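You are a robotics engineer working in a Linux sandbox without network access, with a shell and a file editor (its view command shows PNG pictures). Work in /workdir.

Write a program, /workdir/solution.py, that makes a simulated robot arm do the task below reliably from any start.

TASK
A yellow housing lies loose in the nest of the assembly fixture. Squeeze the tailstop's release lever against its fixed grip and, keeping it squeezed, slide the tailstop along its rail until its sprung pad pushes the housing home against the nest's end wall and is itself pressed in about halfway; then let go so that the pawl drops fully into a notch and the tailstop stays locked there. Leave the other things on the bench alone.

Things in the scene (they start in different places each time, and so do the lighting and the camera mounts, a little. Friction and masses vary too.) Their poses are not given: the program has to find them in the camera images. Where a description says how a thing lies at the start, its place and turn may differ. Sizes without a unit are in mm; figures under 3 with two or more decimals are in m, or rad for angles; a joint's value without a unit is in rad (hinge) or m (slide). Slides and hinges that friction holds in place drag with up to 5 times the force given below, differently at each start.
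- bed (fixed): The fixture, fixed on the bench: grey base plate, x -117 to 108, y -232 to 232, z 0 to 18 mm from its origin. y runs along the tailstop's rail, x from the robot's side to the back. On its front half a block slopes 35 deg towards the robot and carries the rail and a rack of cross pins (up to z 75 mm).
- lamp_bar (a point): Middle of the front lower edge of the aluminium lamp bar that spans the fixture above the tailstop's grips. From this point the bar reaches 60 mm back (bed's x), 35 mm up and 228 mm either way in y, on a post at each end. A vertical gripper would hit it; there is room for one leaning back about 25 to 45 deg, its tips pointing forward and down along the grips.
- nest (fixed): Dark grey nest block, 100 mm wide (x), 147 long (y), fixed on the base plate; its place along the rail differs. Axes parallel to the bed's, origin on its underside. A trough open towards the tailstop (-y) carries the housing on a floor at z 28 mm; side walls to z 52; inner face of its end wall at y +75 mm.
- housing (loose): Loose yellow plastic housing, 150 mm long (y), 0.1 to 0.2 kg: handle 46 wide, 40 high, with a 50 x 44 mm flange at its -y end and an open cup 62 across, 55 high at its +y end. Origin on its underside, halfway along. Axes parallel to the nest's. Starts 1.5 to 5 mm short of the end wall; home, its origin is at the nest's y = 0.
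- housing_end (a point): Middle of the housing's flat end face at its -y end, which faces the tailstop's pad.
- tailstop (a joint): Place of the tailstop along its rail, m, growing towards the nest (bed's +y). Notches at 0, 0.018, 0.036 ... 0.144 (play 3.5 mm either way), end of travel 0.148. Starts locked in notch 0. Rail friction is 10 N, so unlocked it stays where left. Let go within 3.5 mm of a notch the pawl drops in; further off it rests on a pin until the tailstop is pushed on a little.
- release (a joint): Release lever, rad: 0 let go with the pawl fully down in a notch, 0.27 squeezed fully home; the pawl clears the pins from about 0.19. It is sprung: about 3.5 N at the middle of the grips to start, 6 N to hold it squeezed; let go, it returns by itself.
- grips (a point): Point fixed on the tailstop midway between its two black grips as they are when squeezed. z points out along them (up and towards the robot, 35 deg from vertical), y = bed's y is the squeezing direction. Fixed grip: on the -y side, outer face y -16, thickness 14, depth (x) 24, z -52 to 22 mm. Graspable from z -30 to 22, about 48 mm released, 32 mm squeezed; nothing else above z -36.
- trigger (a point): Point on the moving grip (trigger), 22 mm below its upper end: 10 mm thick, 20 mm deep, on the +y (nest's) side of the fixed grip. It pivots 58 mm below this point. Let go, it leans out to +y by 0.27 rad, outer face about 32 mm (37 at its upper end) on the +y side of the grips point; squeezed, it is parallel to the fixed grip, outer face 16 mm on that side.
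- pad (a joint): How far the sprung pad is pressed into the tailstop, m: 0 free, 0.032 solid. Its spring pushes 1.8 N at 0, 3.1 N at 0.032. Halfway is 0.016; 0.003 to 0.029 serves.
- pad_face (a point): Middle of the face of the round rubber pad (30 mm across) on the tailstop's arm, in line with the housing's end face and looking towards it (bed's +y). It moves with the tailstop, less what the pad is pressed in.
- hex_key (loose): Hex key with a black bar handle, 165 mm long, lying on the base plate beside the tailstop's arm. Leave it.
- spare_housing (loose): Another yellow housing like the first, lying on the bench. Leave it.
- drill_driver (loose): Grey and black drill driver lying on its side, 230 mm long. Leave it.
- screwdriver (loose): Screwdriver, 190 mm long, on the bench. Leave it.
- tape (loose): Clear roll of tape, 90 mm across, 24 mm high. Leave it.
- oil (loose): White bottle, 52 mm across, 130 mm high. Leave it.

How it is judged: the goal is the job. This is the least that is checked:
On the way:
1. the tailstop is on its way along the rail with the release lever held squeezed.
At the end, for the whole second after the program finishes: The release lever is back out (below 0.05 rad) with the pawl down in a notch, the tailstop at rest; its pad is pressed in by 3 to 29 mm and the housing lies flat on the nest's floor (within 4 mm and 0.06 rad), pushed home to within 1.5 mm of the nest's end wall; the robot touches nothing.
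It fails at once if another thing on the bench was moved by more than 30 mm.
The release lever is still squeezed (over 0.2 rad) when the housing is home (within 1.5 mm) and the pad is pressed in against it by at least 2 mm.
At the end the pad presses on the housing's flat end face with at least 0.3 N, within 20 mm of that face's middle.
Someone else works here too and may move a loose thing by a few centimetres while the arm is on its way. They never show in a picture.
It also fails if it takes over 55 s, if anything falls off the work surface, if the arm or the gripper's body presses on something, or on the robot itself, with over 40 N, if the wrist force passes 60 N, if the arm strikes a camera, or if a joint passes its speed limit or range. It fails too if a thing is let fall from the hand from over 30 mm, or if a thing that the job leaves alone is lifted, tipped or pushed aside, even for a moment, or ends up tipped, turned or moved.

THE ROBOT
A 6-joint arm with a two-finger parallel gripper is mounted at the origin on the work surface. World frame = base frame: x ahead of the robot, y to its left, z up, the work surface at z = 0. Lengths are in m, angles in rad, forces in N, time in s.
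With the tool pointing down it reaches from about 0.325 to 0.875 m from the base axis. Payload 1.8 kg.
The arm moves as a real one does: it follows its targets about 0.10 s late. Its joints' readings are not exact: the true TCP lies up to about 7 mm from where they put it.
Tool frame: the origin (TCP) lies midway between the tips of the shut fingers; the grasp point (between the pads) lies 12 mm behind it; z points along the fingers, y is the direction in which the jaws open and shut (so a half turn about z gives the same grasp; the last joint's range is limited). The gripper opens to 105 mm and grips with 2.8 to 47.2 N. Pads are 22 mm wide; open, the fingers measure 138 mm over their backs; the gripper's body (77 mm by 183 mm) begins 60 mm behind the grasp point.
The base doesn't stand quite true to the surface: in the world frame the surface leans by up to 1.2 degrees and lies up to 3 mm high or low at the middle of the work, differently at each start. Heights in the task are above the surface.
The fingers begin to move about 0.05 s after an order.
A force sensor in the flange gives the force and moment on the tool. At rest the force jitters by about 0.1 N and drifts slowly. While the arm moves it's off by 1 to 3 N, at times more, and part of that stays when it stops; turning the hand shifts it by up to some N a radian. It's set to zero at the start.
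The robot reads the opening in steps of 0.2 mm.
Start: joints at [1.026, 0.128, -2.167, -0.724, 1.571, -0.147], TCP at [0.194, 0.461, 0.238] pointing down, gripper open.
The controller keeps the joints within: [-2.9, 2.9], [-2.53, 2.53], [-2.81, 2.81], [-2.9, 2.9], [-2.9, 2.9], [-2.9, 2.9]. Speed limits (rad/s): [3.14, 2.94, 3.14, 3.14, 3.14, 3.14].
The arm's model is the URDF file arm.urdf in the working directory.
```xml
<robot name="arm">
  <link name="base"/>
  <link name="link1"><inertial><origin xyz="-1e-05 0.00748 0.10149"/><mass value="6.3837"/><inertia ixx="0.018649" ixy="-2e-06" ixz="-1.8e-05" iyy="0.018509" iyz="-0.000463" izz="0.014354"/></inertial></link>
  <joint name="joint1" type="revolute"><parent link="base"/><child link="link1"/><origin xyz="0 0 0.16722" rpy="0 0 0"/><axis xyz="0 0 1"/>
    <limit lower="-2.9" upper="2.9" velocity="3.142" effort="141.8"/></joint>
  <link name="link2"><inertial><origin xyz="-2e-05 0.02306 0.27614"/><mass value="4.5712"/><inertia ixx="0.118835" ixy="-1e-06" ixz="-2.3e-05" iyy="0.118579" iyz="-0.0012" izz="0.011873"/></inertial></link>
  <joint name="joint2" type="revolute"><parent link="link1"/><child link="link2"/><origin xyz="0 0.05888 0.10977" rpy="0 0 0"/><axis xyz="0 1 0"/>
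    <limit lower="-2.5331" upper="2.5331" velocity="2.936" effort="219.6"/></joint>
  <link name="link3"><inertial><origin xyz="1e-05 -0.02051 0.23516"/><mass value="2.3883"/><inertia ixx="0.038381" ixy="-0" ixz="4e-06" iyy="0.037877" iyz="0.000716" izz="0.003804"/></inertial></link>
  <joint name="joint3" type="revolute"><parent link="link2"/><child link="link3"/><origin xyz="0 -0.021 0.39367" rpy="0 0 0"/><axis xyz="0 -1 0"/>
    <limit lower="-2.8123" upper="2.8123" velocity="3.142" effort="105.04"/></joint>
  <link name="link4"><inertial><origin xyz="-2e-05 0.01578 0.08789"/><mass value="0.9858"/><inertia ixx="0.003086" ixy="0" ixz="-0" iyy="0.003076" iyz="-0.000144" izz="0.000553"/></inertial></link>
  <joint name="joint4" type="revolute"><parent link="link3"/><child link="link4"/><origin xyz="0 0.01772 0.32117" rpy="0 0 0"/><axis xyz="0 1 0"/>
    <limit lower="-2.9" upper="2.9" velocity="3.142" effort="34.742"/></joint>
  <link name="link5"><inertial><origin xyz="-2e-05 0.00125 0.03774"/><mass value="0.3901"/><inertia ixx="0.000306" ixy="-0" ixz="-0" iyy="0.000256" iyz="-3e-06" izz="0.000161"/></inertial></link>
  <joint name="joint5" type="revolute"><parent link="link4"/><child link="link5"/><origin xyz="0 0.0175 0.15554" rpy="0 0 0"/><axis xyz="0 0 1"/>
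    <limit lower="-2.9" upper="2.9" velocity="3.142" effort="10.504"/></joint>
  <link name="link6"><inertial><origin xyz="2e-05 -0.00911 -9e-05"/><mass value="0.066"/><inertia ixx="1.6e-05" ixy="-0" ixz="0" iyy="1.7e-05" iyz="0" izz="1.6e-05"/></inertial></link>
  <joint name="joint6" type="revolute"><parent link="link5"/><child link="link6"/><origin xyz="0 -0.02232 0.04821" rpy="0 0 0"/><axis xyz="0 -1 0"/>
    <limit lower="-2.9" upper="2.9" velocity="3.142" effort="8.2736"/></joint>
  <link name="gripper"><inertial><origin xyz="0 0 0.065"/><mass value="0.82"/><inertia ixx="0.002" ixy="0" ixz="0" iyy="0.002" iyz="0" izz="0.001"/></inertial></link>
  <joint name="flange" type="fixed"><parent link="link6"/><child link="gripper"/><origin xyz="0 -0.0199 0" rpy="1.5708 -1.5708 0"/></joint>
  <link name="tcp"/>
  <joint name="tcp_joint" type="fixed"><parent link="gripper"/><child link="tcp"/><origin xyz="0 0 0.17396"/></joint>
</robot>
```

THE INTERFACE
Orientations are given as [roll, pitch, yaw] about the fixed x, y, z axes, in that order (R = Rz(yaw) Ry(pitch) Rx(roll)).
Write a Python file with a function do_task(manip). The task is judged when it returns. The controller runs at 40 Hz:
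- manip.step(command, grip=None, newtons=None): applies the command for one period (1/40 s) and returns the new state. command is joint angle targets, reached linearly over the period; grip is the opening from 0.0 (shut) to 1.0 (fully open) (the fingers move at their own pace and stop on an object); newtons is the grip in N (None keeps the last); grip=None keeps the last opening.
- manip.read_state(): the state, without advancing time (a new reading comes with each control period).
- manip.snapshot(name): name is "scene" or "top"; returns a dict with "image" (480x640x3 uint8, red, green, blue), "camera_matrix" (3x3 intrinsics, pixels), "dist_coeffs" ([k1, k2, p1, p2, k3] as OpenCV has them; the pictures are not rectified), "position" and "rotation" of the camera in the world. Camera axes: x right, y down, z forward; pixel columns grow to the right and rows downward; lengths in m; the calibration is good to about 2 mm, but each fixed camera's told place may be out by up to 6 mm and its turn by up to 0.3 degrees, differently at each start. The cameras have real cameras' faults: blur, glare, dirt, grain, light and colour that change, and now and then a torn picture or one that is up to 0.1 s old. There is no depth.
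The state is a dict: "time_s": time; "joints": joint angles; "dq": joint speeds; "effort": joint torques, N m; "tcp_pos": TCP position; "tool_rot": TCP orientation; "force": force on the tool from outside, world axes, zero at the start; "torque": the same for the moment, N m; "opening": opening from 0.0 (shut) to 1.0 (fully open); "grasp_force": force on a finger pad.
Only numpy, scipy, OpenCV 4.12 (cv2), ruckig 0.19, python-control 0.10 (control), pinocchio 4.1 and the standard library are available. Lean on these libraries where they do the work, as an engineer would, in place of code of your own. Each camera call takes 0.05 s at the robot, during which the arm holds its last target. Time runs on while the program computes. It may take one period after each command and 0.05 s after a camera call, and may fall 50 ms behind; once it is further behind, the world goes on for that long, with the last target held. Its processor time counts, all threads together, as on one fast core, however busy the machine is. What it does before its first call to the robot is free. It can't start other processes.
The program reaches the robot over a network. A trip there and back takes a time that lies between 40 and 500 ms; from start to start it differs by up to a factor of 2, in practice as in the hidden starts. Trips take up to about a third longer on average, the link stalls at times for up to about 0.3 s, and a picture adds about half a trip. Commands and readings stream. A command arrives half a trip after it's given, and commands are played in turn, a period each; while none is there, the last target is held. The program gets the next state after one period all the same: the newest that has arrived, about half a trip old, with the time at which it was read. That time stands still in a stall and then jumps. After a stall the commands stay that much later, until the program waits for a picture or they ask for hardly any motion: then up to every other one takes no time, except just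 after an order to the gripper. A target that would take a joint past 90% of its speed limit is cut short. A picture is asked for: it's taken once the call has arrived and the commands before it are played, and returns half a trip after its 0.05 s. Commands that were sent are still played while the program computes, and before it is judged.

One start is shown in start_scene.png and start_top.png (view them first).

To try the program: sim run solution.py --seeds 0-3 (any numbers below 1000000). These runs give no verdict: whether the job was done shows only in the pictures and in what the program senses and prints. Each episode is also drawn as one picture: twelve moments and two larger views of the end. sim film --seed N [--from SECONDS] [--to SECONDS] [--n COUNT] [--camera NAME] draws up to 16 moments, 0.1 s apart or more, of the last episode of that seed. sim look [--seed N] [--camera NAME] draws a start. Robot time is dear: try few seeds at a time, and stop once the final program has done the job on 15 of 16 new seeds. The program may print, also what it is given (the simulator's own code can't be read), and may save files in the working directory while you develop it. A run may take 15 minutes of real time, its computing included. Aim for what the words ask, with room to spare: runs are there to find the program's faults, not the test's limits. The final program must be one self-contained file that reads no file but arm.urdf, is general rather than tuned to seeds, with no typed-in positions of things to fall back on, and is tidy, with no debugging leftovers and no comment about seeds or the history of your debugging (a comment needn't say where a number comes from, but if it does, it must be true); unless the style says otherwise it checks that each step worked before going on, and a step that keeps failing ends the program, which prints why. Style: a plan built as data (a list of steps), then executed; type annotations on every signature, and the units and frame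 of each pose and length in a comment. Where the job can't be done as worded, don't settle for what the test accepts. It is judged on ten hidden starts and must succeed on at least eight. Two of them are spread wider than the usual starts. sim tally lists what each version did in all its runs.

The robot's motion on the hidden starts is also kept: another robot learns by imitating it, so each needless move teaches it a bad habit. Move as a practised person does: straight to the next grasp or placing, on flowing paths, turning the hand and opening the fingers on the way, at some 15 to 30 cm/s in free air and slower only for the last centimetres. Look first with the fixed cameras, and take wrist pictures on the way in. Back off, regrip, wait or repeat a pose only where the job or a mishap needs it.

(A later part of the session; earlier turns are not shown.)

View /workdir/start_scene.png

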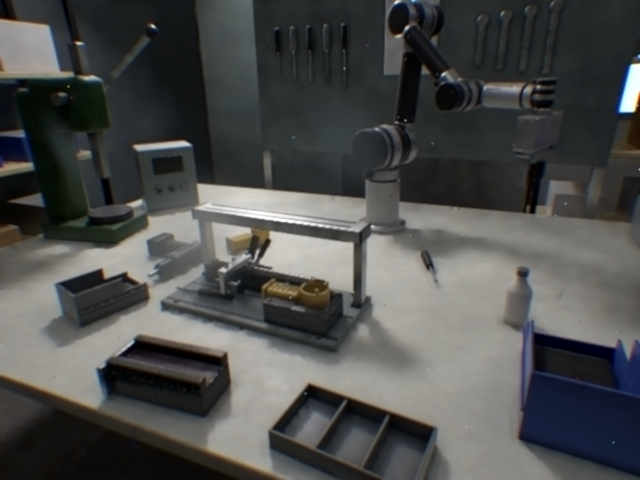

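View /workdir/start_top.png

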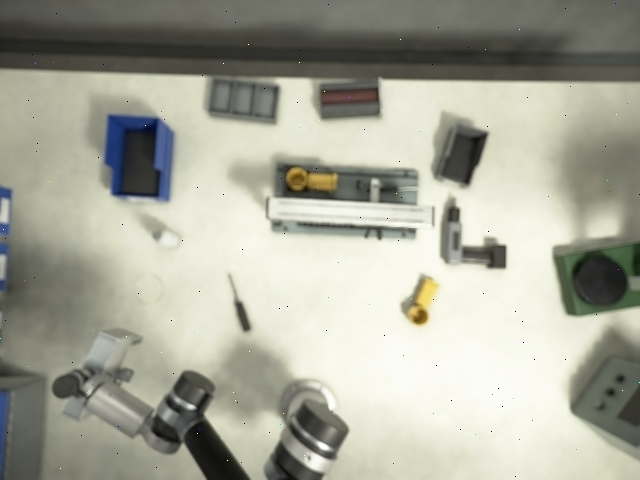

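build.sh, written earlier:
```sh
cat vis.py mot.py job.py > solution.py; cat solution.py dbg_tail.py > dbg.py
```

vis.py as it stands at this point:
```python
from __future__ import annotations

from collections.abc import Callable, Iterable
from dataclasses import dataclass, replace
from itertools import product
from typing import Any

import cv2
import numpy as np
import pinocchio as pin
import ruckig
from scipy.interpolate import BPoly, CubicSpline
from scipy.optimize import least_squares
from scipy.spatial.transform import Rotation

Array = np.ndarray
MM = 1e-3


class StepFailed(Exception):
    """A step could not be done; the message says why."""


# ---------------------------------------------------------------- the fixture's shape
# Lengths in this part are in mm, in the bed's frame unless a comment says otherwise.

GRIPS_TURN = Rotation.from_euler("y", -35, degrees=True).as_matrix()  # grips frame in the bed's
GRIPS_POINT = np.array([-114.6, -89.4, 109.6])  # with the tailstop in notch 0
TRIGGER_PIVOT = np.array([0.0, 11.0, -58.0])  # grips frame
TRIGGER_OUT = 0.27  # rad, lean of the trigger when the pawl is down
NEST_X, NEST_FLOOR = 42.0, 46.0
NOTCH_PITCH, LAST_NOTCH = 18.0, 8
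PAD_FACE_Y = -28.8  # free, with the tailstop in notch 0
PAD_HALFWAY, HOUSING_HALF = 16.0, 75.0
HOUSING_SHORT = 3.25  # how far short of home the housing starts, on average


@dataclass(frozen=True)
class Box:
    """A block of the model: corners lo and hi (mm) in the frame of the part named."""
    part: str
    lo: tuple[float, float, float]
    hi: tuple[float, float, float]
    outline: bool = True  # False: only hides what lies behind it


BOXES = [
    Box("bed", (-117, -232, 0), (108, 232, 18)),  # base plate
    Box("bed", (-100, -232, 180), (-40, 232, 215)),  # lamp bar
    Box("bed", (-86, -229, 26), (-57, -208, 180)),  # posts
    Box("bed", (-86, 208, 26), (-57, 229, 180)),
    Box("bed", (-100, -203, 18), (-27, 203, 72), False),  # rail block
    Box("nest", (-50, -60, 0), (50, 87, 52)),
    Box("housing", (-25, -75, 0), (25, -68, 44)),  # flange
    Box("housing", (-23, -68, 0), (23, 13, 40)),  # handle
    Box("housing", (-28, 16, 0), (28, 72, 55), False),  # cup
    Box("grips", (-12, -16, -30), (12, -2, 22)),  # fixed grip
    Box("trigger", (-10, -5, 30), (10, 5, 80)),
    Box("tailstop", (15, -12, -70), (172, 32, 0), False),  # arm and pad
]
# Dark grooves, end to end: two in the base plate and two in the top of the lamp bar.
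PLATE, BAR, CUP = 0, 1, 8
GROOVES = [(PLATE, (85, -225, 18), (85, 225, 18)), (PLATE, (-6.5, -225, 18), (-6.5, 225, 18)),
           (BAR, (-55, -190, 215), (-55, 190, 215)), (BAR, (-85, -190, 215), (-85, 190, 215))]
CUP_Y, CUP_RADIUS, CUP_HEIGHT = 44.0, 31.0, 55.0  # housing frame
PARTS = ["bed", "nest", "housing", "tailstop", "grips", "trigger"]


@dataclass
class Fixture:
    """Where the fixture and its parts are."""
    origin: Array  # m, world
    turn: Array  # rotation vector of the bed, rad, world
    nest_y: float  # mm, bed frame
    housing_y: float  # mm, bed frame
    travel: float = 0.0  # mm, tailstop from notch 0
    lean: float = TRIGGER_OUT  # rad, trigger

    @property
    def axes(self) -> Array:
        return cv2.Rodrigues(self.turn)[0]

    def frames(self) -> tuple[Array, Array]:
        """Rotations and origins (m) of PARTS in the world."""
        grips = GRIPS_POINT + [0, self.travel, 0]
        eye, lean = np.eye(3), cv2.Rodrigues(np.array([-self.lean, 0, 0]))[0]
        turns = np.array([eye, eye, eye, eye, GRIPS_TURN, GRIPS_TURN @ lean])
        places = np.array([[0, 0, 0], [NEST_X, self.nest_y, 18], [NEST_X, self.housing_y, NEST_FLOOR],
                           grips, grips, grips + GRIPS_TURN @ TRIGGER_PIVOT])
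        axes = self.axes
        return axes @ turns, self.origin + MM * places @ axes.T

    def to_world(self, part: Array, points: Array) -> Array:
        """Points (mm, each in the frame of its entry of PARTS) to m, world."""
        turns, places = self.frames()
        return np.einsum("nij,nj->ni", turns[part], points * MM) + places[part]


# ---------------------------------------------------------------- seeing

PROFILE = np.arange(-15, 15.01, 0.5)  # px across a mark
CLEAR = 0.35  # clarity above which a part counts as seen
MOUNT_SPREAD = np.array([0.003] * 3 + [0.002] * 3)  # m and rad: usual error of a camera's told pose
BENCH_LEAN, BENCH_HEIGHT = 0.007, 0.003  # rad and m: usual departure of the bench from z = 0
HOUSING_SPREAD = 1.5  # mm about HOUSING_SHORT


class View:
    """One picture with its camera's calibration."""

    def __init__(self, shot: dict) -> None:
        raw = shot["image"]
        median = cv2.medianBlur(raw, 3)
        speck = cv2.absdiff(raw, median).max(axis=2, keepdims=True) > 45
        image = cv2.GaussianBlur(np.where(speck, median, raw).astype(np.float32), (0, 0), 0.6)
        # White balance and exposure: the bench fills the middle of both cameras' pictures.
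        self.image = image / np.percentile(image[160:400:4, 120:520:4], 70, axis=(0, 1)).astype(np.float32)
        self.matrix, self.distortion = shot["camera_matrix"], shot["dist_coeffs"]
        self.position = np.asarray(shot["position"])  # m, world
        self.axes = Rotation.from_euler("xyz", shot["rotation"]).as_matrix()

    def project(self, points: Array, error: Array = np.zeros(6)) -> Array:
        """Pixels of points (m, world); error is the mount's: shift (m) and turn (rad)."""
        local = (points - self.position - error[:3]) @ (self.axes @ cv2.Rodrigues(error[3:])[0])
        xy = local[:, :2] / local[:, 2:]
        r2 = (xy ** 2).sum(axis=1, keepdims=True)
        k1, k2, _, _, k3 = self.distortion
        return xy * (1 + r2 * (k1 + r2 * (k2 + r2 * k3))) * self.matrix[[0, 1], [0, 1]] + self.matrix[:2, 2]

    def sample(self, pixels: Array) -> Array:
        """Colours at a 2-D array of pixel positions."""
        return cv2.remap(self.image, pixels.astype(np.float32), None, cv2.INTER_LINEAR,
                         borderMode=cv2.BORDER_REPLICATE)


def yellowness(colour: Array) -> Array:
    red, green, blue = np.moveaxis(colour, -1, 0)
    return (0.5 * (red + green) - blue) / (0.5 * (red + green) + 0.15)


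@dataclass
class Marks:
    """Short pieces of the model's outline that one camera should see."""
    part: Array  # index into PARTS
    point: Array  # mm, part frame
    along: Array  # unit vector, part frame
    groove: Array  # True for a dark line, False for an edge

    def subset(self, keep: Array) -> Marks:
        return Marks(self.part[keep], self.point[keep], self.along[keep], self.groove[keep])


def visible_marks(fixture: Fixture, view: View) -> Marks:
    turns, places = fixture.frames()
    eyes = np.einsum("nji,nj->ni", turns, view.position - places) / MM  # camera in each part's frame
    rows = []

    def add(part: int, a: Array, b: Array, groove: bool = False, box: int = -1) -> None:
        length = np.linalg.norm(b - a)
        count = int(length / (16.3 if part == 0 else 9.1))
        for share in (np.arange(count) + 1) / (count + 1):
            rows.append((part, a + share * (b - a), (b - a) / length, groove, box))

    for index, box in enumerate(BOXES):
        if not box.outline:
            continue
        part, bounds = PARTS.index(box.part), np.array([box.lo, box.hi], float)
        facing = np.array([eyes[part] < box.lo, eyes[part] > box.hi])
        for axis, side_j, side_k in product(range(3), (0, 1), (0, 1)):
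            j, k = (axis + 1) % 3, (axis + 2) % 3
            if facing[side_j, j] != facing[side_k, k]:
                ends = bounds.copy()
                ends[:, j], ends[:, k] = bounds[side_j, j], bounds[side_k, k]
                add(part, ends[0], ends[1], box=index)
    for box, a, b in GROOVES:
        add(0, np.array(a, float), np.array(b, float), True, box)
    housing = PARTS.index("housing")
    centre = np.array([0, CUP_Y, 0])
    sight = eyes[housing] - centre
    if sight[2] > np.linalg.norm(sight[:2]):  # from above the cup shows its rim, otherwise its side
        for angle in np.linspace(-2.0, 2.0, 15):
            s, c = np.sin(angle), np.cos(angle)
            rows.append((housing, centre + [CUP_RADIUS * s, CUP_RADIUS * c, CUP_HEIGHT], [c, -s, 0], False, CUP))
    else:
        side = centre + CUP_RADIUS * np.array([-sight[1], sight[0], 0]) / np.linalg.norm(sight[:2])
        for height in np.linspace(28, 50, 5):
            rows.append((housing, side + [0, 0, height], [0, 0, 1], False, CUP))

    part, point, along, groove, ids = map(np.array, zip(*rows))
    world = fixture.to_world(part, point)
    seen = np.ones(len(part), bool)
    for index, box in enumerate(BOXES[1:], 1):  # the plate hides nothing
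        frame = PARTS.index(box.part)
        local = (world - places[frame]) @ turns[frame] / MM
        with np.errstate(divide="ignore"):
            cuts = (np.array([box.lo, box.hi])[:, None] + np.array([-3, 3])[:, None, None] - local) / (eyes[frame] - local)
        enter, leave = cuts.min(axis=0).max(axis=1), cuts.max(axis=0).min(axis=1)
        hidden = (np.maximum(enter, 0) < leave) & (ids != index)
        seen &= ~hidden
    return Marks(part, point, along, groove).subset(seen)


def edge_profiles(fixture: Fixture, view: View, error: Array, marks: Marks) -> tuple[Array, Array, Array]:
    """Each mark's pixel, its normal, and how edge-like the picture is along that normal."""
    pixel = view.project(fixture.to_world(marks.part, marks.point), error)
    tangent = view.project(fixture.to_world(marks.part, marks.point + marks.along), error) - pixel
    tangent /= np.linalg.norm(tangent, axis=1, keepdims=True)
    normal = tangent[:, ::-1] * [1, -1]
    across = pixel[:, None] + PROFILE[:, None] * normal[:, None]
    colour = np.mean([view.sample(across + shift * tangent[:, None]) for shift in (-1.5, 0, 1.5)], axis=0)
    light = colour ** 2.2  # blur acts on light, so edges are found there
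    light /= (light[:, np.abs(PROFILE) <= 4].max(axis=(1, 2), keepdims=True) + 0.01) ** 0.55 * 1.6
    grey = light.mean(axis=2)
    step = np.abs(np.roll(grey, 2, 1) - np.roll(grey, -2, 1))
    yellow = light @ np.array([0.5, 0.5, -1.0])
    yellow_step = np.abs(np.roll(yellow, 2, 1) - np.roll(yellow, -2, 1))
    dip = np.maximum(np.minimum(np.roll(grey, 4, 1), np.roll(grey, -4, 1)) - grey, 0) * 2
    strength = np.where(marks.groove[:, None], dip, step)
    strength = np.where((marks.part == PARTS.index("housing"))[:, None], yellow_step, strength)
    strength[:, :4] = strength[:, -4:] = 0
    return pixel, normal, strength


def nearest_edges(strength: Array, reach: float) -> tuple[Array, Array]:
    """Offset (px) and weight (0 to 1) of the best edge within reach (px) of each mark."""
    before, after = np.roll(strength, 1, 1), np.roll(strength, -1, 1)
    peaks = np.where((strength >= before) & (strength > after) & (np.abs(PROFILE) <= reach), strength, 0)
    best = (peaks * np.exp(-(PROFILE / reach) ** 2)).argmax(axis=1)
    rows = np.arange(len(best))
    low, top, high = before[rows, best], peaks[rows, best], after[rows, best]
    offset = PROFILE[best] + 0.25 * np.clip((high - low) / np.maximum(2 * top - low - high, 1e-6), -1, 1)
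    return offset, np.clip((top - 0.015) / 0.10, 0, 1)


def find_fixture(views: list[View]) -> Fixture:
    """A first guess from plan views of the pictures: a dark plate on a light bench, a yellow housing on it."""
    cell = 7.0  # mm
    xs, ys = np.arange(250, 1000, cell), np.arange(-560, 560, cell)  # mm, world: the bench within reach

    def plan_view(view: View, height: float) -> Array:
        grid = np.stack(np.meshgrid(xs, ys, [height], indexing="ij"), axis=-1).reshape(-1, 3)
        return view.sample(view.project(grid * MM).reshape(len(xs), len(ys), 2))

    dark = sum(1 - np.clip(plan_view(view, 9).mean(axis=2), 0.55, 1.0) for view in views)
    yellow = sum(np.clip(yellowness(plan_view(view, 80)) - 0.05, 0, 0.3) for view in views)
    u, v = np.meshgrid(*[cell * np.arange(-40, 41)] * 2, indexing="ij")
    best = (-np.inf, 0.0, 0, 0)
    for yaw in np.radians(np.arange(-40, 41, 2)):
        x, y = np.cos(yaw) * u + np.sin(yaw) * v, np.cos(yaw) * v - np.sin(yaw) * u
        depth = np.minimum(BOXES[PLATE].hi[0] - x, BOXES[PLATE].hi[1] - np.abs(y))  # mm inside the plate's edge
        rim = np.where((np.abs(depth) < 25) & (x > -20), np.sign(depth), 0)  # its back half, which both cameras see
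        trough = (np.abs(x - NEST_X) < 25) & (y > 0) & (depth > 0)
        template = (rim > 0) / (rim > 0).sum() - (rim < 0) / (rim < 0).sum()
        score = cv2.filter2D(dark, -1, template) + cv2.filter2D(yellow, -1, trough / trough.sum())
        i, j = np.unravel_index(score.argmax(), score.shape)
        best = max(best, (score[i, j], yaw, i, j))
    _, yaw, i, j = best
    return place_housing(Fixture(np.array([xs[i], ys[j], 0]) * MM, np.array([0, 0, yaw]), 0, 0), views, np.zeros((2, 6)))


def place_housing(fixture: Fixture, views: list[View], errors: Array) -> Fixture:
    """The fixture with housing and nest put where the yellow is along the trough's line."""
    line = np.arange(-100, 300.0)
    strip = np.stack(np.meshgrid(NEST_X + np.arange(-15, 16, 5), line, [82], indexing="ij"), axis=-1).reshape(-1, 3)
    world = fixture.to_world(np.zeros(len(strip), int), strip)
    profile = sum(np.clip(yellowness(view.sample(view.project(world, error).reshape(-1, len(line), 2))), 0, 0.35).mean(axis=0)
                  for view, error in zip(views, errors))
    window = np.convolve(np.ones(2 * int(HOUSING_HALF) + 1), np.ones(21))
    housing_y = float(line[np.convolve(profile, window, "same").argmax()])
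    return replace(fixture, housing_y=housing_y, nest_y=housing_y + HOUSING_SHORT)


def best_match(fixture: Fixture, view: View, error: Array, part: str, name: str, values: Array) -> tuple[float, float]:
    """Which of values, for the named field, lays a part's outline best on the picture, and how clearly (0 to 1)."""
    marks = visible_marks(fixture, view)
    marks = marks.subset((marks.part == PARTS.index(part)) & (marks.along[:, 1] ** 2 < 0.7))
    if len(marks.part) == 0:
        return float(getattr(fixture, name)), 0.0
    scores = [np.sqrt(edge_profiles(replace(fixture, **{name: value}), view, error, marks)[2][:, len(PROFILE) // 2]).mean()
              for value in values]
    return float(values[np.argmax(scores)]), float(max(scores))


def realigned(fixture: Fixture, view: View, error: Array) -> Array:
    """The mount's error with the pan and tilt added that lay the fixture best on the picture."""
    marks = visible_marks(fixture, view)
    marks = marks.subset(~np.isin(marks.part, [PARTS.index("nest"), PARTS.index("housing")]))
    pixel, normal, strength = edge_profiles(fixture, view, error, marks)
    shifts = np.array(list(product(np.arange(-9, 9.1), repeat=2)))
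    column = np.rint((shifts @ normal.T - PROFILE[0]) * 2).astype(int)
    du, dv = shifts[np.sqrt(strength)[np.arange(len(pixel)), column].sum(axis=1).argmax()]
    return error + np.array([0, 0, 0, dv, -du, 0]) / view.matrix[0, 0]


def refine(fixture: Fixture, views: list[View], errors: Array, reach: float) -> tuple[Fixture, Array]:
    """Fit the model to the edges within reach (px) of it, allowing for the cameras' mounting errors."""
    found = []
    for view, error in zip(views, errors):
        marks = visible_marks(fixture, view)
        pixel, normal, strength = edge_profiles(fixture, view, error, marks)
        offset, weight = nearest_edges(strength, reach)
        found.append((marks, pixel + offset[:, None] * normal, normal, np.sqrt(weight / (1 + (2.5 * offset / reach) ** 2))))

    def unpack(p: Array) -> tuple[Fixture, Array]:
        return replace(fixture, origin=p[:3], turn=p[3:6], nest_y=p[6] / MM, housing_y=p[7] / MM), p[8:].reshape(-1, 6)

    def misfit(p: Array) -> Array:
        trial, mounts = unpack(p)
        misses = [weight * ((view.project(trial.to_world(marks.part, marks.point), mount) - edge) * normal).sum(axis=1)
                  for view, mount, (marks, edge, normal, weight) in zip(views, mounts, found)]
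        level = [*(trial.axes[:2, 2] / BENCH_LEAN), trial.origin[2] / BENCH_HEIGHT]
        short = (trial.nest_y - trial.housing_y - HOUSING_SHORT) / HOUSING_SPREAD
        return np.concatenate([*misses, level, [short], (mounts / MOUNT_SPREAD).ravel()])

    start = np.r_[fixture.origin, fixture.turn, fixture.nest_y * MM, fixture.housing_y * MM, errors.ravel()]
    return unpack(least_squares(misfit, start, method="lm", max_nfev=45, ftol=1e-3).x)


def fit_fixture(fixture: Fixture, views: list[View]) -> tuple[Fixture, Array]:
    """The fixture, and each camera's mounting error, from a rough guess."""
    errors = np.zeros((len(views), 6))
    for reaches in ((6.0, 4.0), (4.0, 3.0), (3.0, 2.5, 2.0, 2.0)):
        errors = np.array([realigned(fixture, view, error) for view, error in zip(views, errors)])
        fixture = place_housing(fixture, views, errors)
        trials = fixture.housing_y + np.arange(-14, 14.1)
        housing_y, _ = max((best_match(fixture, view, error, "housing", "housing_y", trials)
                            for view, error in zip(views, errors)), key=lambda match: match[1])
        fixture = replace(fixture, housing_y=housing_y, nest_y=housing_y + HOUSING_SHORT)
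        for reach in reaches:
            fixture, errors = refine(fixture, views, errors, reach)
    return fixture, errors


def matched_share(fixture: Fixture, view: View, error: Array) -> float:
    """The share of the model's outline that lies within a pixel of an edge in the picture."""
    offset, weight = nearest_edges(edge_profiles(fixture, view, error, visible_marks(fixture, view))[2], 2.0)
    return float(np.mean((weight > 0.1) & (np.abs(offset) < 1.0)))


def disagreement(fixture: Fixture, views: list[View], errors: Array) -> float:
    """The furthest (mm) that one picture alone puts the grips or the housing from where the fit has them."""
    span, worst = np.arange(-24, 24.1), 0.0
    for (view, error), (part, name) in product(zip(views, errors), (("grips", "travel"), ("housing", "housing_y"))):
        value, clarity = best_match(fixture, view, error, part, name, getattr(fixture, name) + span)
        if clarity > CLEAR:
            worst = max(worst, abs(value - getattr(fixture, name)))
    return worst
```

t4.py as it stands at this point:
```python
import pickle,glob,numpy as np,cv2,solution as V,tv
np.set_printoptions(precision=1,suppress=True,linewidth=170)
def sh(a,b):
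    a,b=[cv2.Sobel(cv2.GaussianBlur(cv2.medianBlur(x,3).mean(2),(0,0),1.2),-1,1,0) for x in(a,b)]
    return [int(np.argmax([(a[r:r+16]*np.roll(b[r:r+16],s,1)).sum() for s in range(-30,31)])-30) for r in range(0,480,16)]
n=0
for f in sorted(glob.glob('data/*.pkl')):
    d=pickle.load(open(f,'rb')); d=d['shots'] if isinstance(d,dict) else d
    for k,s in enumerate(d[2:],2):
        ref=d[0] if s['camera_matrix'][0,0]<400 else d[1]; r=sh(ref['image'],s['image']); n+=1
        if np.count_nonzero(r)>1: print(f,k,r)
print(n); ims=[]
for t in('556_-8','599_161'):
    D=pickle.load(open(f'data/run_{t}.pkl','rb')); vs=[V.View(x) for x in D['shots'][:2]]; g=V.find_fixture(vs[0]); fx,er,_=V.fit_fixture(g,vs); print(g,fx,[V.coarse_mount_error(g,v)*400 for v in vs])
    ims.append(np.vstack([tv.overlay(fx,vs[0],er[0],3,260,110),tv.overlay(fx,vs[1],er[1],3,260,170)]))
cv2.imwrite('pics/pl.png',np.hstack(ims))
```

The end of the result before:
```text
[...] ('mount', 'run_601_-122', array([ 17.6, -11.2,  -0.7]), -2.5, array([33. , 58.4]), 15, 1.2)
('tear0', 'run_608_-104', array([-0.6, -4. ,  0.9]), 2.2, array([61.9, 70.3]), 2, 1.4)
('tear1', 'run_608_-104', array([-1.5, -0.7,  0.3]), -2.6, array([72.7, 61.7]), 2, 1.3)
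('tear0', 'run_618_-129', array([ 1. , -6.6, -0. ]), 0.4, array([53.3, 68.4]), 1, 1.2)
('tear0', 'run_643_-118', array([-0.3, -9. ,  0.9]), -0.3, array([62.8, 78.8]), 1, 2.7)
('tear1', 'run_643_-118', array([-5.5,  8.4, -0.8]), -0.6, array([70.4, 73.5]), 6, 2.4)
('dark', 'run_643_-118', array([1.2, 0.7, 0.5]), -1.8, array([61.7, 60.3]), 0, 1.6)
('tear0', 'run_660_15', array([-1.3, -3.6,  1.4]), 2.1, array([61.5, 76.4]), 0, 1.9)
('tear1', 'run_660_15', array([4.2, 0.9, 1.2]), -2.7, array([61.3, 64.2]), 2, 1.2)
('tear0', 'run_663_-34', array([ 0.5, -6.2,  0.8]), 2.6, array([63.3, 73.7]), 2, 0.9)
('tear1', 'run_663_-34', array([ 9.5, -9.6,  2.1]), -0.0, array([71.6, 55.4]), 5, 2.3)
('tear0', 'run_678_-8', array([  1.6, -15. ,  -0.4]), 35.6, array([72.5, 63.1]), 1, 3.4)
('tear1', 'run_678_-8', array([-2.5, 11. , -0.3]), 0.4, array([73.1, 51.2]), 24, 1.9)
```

```bash
cd /workdir; python3 - <<'E'
s=open('vis.py').read()
s=s.replace("""    dark = sum(1 - np.clip(plan_view(view, 9).mean(axis=2), 0.55, 1.0) for view in views)
""","""    def contrast(dark: Array, rim: Array) -> Array:
        return cv2.filter2D(dark, -1, (rim > 0) / (rim > 0).sum() - (rim < 0) / (rim < 0).sum())

    dark_top, dark_scene = (1 - np.clip(plan_view(view, 9).mean(axis=2), 0.45, 1.0) for view in views)
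""")
a=s.index("        depth = np.minimum(BOXES"); b=s.index("        i, j = np.unravel")
s=s[:a]+'''        plate = BOXES[PLATE]
        depth = np.minimum.reduce([x - plate.lo[0], plate.hi[0] - x, plate.hi[1] - np.abs(y)])  # mm inside its edge
        rim = np.where(np.abs(depth) < 25, np.sign(depth), 0)
        trough = (np.abs(x - NEST_X) < 25) & (y > 0) & (depth > 0)
        score = (contrast(dark_top, rim * ((x > 20) | (x < -95)))  # the lamp bar covers the rest
                 + 0.3 * contrast(dark_scene, rim * (x > -20))
                 + 0.6 * cv2.filter2D(yellow, -1, trough / trough.sum()))
'''+s[b:]
s=s.replace("""def realigned(fixture: Fixture, view: View, error: Array) -> Array:
    \"\"\"The mount's error with the pan and tilt added that lay the fixture best on the picture.\"\"\"""","""def realigned(fixture: Fixture, view: View, error: Array) -> tuple[Array, float]:
    \"\"\"The mount's error with the pan and tilt added that lay the fixture best on the picture, and how well.\"\"\"""")
s=s.replace("""    du, dv = shifts[np.sqrt(strength)[np.arange(len(pixel)), column].sum(axis=1).argmax()]
    return error + np.array([0, 0, 0, dv, -du, 0]) / view.matrix[0, 0]""","""    scores = np.sqrt(strength)[np.arange(len(pixel)), column].mean(axis=1)
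    du, dv = shifts[scores.argmax()]
    return error + np.array([0, 0, 0, dv, -du, 0]) / view.matrix[0, 0], float(scores.max())""")
s=s.replace("""    for reaches in ((6.0, 4.0), (4.0, 3.0), (3.0, 2.5, 2.0, 2.0)):
        errors = np.array([realigned(fixture, view, error) for""","""    turned = [replace(fixture, turn=fixture.turn + [0, 0, yaw]) for yaw in np.radians(np.arange(-4.5, 4.6, 1.5))]
    fixture = max(turned, key=lambda trial: sum(realigned(trial, view, np.zeros(6))[1] for view in views))
    for reaches in ((4.0, 3.0), (4.0, 3.0), (3.0, 2.5, 2.0, 2.0)):
        errors = np.array([realigned(fixture, view, error)[0] for""")
s=s.replace("""                add(part, ends[0], ends[1], box=index)""","""                if box.part != "housing" or ends[:, 1].min() == -HOUSING_HALF or axis == 1:  # not yellow on yellow
                    add(part, ends[0], ends[1], box=index)""")
open('vis.py','w').write(s)
E
sh build.sh; OMP_NUM_THREADS=1 python3 t3.py
cat > t5.py <<'E'
import pickle,glob,numpy as np,cv2
from scipy.ndimage import median_filter
def tear(im):
    g=cv2.Sobel(cv2.blur(im.mean(2),(5,1)),-1,1,0,ksize=1); a,b=g[:-1],g[1:]
    d=1-(a*b).sum(1)/np.sqrt((a*a).sum(1)*(b*b).sum(1)); r=d-np.maximum(np.roll(d,2),np.roll(d,-2)); return round(float(r[3:-3].max()),2),int(r[3:-3].argmax()+3)
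R=[];T=[]
for f in sorted(glob.glob('data/*.pkl')):
    d=pickle.load(open(f,'rb')); d=d['shots'] if isinstance(d,dict) else d
    for k,s in enumerate(d):
        R.append((tear(s['image']),f,k)); im=s['image'].copy(); r=np.random.randint(150,330); im[r:]=np.roll(im[r:],np.random.randint(3,15),1); T.append(tear(im)[0])
print(len(R),sorted(R)[-8:]); print(sorted(T)[:12])
E
python3 t5.py
```

```text
data/cap2.pkl [ 2.3 -2.2  4.7] yaw -0.3 nest 109.0 (0.0) short 3.9 dis 1.0 mount 1.5 t 2.7
data/run_551_186.pkl [0.2 2.7 4.9] yaw -0.5 nest 99.7 (99.0) short 2.8 dis 1.0 mount 1.8 t 2.7
data/cap1.pkl [11.7  1.7  4. ] yaw -0.8 nest 126.1 (0.0) short 2.9 dis 0.0 mount 2.4 t 2.7
data/cap3.pkl [10.8  3.1 -2.1] yaw -0.8 nest 138.5 (0.0) short 3.1 dis 0.0 mount 1.7 t 3.0
data/run_556_-8.pkl [  1.6 -13.1   4. ] yaw -0.1 nest 109.4 (109.0) short 3.6 dis 0.0 mount 1.2 t 2.6
data/run_561_129.pkl [4.3 3.8 3.8] yaw -1.7 nest 94.4 (94.1) short 2.5 dis 0.0 mount 1.8 t 2.5
data/run_599_161.pkl [14.6  0.3  4.1] yaw 3.5 nest 94.7 (94.4) short 4.2 dis 2.0 mount 1.2 t 3.0
data/run_601_-122.pkl [ 6.  -3.5  3.3] yaw 0.1 nest 93.8 (93.7) short 3.0 dis 1.0 mount 1.4 t 2.7
data/run_608_-104.pkl [-0.8 -0.1  2.6] yaw -1.1 nest 106.3 (106.3) short 3.8 dis 1.0 mount 1.1 t 2.9
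data/run_618_-129.pkl [2.8 3.3 2.1] yaw -0.9 nest 115.4 (115.3) short 3.4 dis 1.0 mount 1.2 t 2.6
data/run_643_-118.pkl [6.4 6.6 2.6] yaw 1.4 nest 87.8 (87.5) short 4.0 dis 1.0 mount 1.8 t 2.5
data/run_660_15.pkl [10.7 -1.1  2.6] yaw -0.4 nest 140.6 (141.2) short 3.0 dis 1.0 mount 1.5 t 2.5
data/run_663_-34.pkl [8.2 6.9 0.3] yaw -0.5 nest 106.7 (106.4) short 3.9 dis 2.0 mount 0.6 t 2.1
data/run_678_-8.pkl [5.4 1.5 2.8] yaw -1.0 nest 108.5 (108.2) short 1.4 dis 1.0 mount 0.5 t 2.0
tear0 max dG [ 2.1 15.   1.9] nest 29.0 min share [51.2 68.6] doubt 3
tear1 max dG [ 9.5 11.   2.3] nest 7.8 min share [57.1 48.7] doubt 4
dirt max dG [0.3 0.3 0.4] nest 0.4 min share [54.  67.5] doubt 0
bright max dG [0.8 0.7 1.6] nest 0.8 min share [32.6 67.8] doubt 0
dark max dG [2.1 1.  1.3] nest 1.2 min share [52.7 60.7] doubt 0
mount max dG [ 4.8 16.1  2.6] nest 30.2 min share [57.3 62.4] doubt 0
glare0 max dG [0.6 0.9 1.1] nest 0.8 min share [33.1 68. ] doubt 0
glare1 max dG [1.  0.3 0.2] nest 0.5 min share [56.4 61.8] doubt 0
('tear1', 'cap1', array([9.1, 4.4, 2.3]), 2.0, array([72.4, 49.8]), 1, 1.5)
('tear0', 'cap3', array([  0.4, -10.5,   0.5]), 1.1, array([53.8, 78.4]), 0, 2.1)
('tear0', 'run_551_186', array([ 0.6, -8.2, -1.9]), 21.0, array([68.1, 73.6]), 1, 1.5)
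('mount', 'run_551_186', array([-0.2, 16.1, -0.9]), -30.2, array([63.1, 62.4]), 3, 2.2)
('tear1', 'run_556_-8', array([-6.2, -1.5, -0.6]), -0.1, array([74., 49.]), 24, 2.4)
('tear0', 'run_561_129', array([ 0.2, 15. , -1. ]), 2.0, array([51.5, 76.8]), 1, 3.8)
('tear1', 'run_599_161', array([2.3, 1.2, 0.1]), -7.8, array([57.4, 68.1]), 1, 1.1)
('tear0', 'run_608_-104', array([ 0.3, -3.8,  1.4]), 2.4, array([62.2, 69. ]), 2, 1.4)
('tear1', 'run_608_-104', array([-1.5, -1.6,  0.2]), -2.4, array([72.6, 61.7]), 2, 1.5)
('tear0', 'run_618_-129', array([ 1. , -6.6,  0.1]), 0.4, array([53.9, 68.6]), 1, 1.2)
('tear0', 'run_643_-118', array([-0.2, -9. ,  0.7]), -0.4, array([62.5, 78.8]), 1, 2.7)
('tear1', 'run_643_-118', array([-5.5,  8.4, -0.6]), -0.7, array([71.5, 74.4]), 6, 2.4)
('tear0', 'run_660_15', array([-0.2, 13. , -0.4]), -29.0, array([62. , 69.7]), 0, 3.4)
('tear0', 'run_663_-34', array([ 0.6, -6.2,  0.6]), 4.0, array([68.6, 69. ]), 2, 1.0)
('tear1', 'run_663_-34', array([ 9.5, -9.3,  2.2]), -0.2, array([73.6, 54.2]), 4, 2.2)
('tear1', 'run_678_-8', array([-2.6, 11. , -0.4]), 0.3, array([75. , 51.5]), 24, 1.9)
68 [((0.8, 3), 'data/cap3.pkl', 0), ((0.81, 3), 'data/cap2.pkl', 0), ((0.84, 3), 'data/cap2.pkl', 2), ((0.84, 3), 'data/cap2.pkl', 4), ((0.87, 3), 'data/cap5.pkl', 2), ((0.88, 3), 'data/cap5.pkl', 0), ((0.88, 3), 'data/run_678_-8.pkl', 0), ((0.92, 3), 'data/cap5.pkl', 4)]
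[0.32, 0.36, 0.37, 0.41, 0.41, 0.43, 0.47, 0.48, 0.58, 0.61, 0.62, 0.65]
```

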